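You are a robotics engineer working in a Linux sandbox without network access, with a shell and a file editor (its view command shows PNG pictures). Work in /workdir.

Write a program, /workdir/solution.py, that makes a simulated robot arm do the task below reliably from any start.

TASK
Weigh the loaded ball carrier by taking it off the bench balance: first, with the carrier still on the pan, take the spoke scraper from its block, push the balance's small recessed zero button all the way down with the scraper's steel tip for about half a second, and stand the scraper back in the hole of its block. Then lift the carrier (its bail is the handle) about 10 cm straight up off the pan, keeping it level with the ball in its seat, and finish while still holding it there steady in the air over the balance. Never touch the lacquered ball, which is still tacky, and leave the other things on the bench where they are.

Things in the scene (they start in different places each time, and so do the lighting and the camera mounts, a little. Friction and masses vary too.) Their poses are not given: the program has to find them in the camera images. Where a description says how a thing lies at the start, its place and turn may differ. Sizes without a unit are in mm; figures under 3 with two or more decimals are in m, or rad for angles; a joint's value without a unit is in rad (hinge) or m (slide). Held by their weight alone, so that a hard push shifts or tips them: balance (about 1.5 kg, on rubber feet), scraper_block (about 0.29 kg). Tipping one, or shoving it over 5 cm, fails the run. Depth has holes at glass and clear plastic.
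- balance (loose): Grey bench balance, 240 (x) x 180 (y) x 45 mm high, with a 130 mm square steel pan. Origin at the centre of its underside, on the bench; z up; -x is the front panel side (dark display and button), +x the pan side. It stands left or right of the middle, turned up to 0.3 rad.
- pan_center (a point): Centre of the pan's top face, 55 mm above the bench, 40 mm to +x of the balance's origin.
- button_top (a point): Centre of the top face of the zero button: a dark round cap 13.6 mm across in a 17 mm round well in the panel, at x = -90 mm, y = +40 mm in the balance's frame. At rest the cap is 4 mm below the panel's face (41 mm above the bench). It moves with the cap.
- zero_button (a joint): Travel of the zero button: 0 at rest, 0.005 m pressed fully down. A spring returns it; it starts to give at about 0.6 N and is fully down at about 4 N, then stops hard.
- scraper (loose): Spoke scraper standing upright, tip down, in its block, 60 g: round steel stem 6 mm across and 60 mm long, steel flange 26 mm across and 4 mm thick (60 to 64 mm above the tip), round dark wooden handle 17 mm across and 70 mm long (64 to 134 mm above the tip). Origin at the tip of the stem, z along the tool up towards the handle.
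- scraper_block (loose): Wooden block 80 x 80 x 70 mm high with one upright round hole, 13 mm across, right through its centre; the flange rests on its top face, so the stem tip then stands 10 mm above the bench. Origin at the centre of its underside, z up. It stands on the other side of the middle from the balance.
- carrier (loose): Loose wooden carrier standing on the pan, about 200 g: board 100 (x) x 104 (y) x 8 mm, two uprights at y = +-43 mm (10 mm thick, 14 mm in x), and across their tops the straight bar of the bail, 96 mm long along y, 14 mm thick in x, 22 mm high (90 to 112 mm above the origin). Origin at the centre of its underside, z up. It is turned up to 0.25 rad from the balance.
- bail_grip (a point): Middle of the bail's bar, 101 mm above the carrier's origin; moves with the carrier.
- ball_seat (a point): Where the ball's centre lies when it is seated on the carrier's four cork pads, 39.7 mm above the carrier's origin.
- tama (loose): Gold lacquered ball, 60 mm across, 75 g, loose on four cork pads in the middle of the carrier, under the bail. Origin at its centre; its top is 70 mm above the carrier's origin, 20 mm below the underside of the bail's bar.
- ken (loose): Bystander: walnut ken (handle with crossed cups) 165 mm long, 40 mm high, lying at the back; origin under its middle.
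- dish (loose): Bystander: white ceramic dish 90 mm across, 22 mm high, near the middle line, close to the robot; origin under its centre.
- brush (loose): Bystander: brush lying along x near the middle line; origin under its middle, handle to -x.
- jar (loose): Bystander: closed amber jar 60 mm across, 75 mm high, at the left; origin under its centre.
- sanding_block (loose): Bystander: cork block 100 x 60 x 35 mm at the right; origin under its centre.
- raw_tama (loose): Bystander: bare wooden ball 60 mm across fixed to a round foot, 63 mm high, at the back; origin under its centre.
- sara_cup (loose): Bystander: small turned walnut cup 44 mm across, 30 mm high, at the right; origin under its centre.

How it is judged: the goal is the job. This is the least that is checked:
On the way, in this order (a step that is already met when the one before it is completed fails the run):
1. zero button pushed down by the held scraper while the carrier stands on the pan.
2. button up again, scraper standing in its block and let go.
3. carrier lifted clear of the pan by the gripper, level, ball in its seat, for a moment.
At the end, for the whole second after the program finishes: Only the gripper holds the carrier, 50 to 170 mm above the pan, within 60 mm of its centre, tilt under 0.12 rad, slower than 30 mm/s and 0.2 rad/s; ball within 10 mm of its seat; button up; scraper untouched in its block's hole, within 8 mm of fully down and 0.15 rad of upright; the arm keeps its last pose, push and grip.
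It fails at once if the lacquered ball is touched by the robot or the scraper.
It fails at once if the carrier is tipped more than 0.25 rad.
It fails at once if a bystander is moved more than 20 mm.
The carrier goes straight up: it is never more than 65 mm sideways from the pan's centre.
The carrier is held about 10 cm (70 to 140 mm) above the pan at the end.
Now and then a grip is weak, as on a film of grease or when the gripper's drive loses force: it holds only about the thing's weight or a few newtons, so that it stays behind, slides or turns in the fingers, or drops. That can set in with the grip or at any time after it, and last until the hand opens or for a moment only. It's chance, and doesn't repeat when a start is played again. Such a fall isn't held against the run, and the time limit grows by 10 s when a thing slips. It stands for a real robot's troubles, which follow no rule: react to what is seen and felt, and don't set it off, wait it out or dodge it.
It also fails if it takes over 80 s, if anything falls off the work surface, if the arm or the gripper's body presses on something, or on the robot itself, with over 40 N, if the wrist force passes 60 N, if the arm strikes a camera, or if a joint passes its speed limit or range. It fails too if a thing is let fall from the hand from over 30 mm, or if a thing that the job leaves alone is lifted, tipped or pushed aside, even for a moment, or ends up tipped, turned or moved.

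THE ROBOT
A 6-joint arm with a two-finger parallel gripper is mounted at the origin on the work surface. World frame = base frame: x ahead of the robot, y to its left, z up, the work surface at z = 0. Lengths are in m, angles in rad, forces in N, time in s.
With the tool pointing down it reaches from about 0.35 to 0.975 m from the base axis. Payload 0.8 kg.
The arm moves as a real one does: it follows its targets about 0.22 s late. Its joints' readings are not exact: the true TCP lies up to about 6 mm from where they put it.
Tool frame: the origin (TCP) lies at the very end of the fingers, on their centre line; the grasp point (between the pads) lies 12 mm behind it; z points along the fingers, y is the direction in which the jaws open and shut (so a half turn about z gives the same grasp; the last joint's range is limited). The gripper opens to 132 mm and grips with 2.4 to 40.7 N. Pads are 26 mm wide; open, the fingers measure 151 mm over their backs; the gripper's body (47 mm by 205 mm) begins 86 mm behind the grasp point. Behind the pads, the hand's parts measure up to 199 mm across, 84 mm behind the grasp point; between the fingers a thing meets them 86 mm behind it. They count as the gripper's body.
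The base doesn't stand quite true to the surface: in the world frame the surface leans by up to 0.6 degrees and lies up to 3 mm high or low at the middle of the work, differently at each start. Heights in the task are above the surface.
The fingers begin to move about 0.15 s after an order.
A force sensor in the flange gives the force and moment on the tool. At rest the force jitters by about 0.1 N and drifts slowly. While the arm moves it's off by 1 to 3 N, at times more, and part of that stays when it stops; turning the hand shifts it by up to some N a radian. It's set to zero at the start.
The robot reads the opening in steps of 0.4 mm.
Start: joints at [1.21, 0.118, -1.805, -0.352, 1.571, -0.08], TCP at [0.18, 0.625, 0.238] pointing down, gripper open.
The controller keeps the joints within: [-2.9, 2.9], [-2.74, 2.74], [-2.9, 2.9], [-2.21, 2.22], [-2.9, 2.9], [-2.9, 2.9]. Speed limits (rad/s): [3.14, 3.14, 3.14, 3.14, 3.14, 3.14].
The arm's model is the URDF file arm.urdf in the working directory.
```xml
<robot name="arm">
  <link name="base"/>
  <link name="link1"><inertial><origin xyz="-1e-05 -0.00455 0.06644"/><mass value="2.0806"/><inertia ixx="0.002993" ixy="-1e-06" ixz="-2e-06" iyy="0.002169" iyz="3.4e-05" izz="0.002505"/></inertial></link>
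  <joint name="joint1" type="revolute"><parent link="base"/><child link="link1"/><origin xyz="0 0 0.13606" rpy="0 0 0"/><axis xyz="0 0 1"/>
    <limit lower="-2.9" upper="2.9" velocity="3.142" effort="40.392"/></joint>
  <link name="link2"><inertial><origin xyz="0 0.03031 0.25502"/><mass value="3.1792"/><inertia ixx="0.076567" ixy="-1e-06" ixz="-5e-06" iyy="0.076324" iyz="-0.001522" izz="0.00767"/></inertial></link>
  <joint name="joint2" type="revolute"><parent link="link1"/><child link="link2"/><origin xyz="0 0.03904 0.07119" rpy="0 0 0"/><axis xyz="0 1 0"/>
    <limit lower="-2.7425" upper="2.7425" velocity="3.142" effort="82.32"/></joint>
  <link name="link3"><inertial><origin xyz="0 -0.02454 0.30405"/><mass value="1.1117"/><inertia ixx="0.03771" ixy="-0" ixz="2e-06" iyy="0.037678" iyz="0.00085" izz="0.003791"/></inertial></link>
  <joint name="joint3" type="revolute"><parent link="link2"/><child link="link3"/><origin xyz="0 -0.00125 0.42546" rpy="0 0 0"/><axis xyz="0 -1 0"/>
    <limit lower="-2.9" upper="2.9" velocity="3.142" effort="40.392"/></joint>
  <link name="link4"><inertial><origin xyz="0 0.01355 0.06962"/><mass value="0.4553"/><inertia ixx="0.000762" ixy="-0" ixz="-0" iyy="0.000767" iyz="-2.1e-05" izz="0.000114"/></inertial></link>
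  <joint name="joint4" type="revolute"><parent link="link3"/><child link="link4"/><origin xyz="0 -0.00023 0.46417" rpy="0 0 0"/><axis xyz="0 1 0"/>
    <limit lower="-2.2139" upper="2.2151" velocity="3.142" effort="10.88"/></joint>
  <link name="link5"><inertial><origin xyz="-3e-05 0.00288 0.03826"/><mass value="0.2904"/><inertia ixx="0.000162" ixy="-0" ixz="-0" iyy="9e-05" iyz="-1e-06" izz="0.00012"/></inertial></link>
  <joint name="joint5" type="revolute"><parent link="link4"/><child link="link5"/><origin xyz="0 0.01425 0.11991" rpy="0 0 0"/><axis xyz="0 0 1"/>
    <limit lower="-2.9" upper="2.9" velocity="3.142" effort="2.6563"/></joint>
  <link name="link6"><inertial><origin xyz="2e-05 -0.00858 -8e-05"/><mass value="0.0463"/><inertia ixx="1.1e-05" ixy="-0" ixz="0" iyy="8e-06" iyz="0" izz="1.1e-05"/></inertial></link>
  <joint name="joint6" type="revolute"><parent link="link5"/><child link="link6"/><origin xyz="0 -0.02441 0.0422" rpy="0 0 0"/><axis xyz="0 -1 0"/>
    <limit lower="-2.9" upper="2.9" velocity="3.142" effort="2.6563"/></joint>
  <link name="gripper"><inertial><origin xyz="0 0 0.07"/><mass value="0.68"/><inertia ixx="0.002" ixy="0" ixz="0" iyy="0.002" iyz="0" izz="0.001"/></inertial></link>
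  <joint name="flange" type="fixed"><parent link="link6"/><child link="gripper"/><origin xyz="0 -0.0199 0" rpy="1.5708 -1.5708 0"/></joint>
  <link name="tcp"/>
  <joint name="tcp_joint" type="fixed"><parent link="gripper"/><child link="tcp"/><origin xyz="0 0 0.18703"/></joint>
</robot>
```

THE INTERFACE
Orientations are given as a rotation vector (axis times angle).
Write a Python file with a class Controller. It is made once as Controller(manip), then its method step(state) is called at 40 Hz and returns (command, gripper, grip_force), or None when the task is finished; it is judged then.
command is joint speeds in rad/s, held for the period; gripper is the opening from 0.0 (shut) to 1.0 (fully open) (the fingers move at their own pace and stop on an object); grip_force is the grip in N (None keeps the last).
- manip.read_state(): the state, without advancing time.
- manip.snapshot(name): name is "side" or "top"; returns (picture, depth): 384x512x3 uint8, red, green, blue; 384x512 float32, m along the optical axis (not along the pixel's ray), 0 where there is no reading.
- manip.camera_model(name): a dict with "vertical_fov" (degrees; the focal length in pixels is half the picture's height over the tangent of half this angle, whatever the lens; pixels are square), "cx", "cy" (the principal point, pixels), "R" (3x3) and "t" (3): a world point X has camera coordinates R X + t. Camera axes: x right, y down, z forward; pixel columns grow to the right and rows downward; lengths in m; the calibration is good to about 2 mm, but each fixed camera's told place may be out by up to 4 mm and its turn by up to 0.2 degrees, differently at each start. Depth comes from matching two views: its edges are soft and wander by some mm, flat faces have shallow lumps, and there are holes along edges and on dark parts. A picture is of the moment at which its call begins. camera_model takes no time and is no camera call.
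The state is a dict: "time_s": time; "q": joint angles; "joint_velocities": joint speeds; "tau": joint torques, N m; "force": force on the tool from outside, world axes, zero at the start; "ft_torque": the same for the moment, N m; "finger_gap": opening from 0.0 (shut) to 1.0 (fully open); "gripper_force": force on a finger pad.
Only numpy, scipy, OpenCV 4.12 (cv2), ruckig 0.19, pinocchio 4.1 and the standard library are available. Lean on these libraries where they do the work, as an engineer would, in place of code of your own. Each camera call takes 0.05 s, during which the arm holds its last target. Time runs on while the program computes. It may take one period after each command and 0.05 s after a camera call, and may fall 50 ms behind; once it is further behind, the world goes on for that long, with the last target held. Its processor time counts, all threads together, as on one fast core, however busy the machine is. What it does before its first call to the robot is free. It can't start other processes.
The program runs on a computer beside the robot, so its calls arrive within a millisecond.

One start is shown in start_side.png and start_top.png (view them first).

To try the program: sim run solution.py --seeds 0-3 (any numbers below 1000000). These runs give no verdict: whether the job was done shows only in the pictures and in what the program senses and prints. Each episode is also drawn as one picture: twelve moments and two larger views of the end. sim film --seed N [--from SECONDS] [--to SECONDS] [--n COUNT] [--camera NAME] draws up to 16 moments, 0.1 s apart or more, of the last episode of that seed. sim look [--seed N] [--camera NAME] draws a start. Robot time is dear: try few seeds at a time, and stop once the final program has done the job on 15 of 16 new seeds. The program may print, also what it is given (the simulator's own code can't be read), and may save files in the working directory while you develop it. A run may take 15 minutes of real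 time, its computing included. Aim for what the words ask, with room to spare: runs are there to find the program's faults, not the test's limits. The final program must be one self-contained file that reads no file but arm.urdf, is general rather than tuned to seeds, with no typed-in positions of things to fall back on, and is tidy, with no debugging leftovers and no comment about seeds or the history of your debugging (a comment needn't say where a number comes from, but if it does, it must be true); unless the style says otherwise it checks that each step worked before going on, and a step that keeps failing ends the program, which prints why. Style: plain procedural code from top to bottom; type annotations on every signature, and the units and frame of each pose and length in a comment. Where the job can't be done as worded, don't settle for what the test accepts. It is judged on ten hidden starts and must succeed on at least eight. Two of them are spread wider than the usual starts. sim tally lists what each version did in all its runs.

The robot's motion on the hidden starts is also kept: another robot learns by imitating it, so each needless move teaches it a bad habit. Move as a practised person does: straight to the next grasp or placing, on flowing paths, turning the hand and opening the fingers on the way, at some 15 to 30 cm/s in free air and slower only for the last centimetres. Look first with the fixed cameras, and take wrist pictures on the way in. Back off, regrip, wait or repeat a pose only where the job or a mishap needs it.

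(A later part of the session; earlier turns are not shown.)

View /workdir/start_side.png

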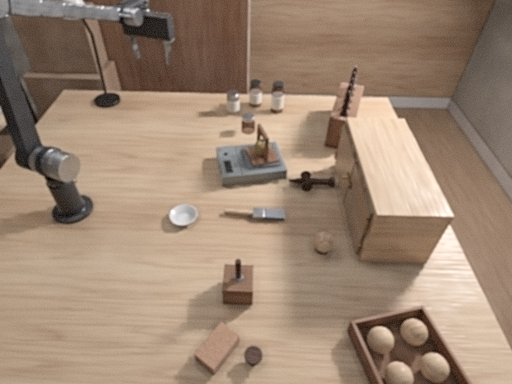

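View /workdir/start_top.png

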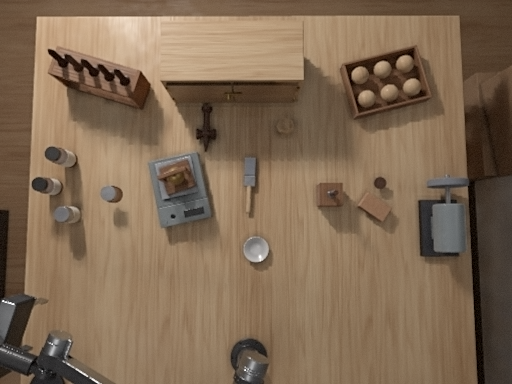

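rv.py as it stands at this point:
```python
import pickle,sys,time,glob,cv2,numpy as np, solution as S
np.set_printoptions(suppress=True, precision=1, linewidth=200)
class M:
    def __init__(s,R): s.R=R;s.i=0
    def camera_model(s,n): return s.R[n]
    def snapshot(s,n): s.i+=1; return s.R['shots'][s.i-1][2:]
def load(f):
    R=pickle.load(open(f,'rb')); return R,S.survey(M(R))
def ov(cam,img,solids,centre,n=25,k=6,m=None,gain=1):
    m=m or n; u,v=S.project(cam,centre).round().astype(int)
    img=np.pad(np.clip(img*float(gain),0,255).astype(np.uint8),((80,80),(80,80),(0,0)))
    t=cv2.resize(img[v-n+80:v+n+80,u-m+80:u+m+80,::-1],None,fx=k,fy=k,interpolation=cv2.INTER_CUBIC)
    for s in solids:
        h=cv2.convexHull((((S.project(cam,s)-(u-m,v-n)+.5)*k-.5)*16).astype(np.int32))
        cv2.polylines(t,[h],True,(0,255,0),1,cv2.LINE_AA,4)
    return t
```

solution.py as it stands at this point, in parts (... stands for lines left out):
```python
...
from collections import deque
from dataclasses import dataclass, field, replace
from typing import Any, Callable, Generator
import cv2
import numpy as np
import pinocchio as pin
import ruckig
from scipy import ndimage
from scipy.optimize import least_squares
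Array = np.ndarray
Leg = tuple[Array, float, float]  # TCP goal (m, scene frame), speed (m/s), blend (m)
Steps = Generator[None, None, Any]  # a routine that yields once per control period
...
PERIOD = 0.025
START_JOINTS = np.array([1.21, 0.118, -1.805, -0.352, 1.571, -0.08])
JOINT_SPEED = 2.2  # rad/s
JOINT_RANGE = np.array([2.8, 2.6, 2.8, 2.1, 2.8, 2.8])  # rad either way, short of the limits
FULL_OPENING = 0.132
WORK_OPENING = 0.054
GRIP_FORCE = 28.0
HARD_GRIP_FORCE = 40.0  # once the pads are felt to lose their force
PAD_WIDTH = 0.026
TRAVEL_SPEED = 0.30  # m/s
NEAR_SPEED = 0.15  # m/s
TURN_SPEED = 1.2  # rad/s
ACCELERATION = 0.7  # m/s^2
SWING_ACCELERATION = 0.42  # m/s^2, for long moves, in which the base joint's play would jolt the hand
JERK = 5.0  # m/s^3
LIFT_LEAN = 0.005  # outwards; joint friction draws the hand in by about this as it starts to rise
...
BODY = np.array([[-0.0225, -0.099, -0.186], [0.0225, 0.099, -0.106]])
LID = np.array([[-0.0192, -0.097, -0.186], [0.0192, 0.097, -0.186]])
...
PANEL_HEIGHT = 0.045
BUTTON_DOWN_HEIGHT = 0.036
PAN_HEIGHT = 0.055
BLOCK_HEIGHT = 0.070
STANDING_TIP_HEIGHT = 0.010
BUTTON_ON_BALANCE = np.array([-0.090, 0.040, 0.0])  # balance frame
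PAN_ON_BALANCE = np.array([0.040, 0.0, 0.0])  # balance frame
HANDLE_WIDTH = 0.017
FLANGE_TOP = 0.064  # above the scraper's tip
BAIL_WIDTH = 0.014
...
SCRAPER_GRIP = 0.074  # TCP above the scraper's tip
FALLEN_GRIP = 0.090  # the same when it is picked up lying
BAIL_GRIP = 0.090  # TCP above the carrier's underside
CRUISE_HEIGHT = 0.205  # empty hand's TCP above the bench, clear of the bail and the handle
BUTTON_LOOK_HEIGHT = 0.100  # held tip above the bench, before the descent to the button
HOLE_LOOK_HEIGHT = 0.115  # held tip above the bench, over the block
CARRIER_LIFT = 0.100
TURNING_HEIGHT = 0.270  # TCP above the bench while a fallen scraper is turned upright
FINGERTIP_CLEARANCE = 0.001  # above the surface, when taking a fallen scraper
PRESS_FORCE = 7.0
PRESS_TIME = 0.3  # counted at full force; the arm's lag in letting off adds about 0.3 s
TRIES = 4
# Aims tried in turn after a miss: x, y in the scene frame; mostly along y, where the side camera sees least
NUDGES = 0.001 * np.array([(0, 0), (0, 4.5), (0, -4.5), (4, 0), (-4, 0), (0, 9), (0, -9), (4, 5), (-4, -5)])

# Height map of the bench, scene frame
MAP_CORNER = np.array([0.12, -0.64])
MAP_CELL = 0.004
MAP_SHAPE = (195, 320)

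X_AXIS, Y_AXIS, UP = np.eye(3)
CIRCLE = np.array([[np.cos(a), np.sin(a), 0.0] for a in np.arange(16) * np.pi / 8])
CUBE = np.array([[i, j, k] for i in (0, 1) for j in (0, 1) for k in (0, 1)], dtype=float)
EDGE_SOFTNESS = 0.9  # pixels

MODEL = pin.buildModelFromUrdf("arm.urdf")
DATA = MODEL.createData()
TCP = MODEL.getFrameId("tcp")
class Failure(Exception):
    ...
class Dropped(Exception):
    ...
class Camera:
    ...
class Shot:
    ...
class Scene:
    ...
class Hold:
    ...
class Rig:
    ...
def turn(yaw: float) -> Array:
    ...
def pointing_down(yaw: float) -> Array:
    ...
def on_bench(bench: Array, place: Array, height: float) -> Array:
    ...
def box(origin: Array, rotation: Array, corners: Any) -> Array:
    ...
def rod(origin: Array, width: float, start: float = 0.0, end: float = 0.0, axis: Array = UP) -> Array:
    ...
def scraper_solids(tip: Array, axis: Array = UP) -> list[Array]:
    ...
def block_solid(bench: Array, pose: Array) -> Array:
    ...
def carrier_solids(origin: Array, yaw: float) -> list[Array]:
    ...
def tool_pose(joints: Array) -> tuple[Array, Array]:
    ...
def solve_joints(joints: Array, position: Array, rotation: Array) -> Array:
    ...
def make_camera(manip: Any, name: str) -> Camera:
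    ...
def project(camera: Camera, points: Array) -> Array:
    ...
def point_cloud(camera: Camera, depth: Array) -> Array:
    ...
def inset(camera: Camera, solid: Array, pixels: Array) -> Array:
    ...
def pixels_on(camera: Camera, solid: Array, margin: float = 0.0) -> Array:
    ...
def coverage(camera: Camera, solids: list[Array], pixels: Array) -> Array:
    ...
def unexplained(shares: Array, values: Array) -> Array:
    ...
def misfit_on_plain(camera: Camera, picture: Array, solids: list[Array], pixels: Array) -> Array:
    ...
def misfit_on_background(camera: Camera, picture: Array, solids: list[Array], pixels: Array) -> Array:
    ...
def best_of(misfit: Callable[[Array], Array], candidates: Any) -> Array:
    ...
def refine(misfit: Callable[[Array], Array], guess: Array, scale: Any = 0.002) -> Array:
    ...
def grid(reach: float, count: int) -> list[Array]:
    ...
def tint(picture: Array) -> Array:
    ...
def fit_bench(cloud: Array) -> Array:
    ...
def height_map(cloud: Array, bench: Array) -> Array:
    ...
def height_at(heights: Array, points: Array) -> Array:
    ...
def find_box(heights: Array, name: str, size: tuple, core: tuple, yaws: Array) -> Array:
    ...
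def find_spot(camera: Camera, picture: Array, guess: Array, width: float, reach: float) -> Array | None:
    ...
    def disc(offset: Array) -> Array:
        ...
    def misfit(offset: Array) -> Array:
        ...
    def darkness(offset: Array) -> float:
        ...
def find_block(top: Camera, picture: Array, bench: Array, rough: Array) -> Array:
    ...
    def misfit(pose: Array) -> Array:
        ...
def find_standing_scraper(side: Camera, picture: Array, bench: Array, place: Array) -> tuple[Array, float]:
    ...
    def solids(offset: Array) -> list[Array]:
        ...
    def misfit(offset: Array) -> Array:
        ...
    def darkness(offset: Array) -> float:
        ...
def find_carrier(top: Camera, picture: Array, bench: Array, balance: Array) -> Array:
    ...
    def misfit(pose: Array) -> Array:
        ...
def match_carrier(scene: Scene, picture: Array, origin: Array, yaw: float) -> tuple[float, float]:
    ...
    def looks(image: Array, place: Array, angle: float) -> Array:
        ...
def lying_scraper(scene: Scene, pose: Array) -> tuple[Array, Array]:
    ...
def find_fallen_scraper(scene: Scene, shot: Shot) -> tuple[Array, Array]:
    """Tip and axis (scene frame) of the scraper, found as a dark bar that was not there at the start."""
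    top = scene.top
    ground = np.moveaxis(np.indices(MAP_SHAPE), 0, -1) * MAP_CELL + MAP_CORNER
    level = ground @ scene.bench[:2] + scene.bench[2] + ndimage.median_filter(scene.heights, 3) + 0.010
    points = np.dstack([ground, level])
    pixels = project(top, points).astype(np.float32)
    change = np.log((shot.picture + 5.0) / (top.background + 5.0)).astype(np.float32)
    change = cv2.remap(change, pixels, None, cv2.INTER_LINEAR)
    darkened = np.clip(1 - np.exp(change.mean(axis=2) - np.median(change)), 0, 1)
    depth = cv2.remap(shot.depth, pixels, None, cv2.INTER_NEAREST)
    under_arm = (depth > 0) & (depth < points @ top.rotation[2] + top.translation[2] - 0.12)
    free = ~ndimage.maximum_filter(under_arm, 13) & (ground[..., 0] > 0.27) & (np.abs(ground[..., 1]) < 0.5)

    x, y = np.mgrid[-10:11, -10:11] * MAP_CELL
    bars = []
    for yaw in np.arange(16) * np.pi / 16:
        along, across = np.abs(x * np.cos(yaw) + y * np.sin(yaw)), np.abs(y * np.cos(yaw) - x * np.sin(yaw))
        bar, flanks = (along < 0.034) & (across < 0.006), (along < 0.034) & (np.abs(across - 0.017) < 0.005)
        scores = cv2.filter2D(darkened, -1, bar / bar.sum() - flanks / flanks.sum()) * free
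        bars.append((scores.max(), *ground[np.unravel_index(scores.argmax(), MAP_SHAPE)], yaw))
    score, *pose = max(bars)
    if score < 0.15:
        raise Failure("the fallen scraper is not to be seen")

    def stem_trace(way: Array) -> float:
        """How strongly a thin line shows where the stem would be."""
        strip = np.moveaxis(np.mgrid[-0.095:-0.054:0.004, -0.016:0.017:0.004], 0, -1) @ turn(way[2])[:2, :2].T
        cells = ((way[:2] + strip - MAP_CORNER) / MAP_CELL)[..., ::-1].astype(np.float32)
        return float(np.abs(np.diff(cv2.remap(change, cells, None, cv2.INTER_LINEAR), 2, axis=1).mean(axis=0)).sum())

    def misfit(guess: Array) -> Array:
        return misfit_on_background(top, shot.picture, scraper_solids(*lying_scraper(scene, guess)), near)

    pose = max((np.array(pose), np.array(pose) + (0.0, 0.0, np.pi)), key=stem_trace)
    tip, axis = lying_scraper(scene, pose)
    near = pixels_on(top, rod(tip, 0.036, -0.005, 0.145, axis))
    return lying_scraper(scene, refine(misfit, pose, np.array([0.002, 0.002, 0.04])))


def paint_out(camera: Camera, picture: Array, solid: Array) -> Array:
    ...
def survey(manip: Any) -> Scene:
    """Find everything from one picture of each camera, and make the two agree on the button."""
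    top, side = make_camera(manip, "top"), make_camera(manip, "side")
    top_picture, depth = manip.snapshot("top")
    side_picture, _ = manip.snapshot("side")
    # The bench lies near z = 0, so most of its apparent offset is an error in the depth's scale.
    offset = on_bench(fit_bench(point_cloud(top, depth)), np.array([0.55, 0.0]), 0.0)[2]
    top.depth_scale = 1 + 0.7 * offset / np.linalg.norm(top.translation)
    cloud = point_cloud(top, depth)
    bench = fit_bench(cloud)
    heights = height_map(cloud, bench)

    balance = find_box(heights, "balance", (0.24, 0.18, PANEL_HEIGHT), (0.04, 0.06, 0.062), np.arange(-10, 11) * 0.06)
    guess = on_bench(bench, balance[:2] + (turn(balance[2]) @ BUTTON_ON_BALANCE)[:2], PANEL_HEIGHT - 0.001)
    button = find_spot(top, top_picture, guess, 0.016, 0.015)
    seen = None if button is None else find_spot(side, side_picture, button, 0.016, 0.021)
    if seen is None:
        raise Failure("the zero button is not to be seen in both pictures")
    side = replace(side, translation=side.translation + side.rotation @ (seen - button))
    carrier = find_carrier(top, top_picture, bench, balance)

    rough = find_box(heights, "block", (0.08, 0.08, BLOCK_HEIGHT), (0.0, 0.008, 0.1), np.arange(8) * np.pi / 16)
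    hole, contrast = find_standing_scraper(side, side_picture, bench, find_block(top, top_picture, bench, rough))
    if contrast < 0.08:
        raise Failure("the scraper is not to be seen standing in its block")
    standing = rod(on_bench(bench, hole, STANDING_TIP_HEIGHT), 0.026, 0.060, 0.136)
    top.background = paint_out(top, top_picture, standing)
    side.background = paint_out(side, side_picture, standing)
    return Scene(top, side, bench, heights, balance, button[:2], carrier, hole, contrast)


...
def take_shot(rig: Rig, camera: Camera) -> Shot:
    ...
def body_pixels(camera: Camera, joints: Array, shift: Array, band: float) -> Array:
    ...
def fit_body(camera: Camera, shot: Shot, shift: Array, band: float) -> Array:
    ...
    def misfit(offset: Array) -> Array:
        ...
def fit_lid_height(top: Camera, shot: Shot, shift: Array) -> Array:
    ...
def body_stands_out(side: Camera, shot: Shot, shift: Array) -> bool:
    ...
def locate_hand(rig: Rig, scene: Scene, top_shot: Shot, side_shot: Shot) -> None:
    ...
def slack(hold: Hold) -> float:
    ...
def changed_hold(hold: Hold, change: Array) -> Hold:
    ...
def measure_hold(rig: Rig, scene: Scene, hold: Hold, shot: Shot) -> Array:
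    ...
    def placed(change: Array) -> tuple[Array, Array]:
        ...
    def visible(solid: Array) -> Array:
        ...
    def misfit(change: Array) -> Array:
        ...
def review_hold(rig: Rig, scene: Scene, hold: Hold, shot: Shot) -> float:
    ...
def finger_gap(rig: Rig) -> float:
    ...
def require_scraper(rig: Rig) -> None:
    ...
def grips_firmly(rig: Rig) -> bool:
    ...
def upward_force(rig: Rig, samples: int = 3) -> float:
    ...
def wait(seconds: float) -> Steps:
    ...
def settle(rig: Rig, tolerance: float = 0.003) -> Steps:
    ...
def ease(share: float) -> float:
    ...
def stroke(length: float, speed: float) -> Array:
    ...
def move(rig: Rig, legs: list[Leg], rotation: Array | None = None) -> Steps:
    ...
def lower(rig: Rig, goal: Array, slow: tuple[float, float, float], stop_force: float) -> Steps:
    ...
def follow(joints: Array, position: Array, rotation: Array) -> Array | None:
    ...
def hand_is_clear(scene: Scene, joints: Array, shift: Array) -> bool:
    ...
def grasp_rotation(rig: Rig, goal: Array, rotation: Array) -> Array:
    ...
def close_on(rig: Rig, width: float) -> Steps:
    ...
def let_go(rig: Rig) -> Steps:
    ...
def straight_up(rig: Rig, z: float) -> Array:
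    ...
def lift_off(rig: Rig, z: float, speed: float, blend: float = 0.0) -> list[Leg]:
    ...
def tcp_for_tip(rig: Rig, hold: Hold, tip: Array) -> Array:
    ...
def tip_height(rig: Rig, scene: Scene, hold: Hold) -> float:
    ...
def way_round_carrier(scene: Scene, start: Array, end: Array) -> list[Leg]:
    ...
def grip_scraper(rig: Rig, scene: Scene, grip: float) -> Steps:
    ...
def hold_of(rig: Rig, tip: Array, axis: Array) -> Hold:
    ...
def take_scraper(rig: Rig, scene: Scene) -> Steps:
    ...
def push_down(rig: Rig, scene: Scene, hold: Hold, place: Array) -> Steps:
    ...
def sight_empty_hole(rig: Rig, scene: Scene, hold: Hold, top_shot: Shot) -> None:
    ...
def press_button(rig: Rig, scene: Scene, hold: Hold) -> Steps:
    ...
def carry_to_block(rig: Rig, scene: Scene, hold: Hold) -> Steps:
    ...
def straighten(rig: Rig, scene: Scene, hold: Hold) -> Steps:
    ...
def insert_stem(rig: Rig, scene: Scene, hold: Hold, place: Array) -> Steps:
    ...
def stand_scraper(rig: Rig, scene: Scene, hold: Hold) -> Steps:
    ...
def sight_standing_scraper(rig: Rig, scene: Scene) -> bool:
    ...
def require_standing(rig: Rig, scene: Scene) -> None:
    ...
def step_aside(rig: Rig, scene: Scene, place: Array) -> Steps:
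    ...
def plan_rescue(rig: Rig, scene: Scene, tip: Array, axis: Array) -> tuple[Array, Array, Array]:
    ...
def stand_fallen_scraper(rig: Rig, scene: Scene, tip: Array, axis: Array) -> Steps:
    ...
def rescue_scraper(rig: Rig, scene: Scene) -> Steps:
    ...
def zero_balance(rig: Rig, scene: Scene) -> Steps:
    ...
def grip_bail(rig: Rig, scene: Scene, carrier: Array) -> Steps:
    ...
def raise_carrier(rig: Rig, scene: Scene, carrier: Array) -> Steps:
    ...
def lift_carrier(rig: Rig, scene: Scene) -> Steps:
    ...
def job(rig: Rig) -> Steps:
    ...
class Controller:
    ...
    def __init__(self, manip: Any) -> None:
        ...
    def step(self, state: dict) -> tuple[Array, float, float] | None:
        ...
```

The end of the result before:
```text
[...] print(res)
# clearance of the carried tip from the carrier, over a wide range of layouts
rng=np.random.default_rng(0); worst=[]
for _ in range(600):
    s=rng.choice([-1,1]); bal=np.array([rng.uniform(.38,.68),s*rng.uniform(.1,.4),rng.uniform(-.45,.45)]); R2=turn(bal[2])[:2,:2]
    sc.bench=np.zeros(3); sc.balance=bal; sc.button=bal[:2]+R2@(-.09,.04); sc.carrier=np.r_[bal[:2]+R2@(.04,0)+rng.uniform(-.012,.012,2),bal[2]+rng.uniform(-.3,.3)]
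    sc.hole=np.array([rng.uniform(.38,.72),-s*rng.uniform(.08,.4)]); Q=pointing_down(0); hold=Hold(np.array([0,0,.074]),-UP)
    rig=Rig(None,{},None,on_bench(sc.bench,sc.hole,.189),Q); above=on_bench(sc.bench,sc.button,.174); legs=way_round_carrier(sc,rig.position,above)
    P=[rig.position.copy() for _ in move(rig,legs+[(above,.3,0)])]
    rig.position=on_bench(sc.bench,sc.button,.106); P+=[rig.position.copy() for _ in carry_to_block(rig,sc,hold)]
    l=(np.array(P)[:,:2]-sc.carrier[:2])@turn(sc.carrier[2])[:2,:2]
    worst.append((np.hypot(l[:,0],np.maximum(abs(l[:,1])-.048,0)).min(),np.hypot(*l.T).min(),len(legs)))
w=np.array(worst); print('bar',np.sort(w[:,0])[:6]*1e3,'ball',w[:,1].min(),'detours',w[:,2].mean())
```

```bash
cd /workdir && python - <<'E'
s=open('solution.py').read()
def rep(a,b):
    global s
    assert s.count(a)==1,a
    s=s.replace(a,b)
rep("MAP_SHAPE = (195, 320)\n","MAP_SHAPE = (195, 320)\nMAP_PLACES = np.moveaxis(np.indices(MAP_SHAPE), 0, -1) * MAP_CELL + MAP_CORNER  # x, y of each cell\n")
rep("    top = scene.top\n    ground = np.moveaxis(np.indices(MAP_SHAPE), 0, -1) * MAP_CELL + MAP_CORNER\n","    top, ground = scene.top, MAP_PLACES\n")
rep('''    rough = find_box(heights, "block", (0.08, 0.08, BLOCK_HEIGHT), (0.0, 0.008, 0.1), np.arange(8) * np.pi / 16)
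''','''    off_balance = (np.abs((MAP_PLACES - balance[:2]) @ turn(balance[2])[:2, :2]) > (0.135, 0.105)).any(axis=2)
    yaws = np.arange(8) * np.pi / 16
    rough = find_box(heights * off_balance, "block", (0.08, 0.08, BLOCK_HEIGHT), (0.0, 0.008, 0.1), yaws)
''')
open('solution_new.py','w').write(s)
E
cat > t19.py <<'E'
from rv import *
import solution as A, solution_new as B, numpy as np, ast, re
class M2:
    def __init__(s,d): s.d=d
    def camera_model(s,n): return s.d[n+'_m']
    def snapshot(s,n): return s.d[n][0]
d=[]
for f in sorted(glob.glob('starts/s*')):
    m=M2(pickle.load(open(f,'rb'))); d.append(np.abs(A.survey(m).hole-B.survey(m).hole).max())
print(len(d),max(d))
src=open('solution_new.py').read(); t=ast.parse(src)
names=[n.name for n in t.body if isinstance(n,(ast.FunctionDef,ast.ClassDef))]+[x.id for n in t.body if isinstance(n,ast.Assign) for y in n.targets for x in ast.walk(y) if isinstance(x,ast.Name)]+[a.asname or a.name for n in t.body if isinstance(n,(ast.Import,ast.ImportFrom)) for a in n.names]
print([n for n in names if len(re.findall(r'\b'+n+r'\b',src))<2])
for f in ast.walk(t):
    if isinstance(f,ast.FunctionDef):
        used={x.id for x in ast.walk(f) if isinstance(x,ast.Name)}
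        for a in f.args.args:
            if a.arg!='self' and (a.annotation is None or a.arg not in used): print(f.name,a.arg)
        if f.returns is None: print(f.name)
print(max(map(len,src.splitlines())))
E
python t19.py
```

```text
41 0.0
['Controller']
119
```

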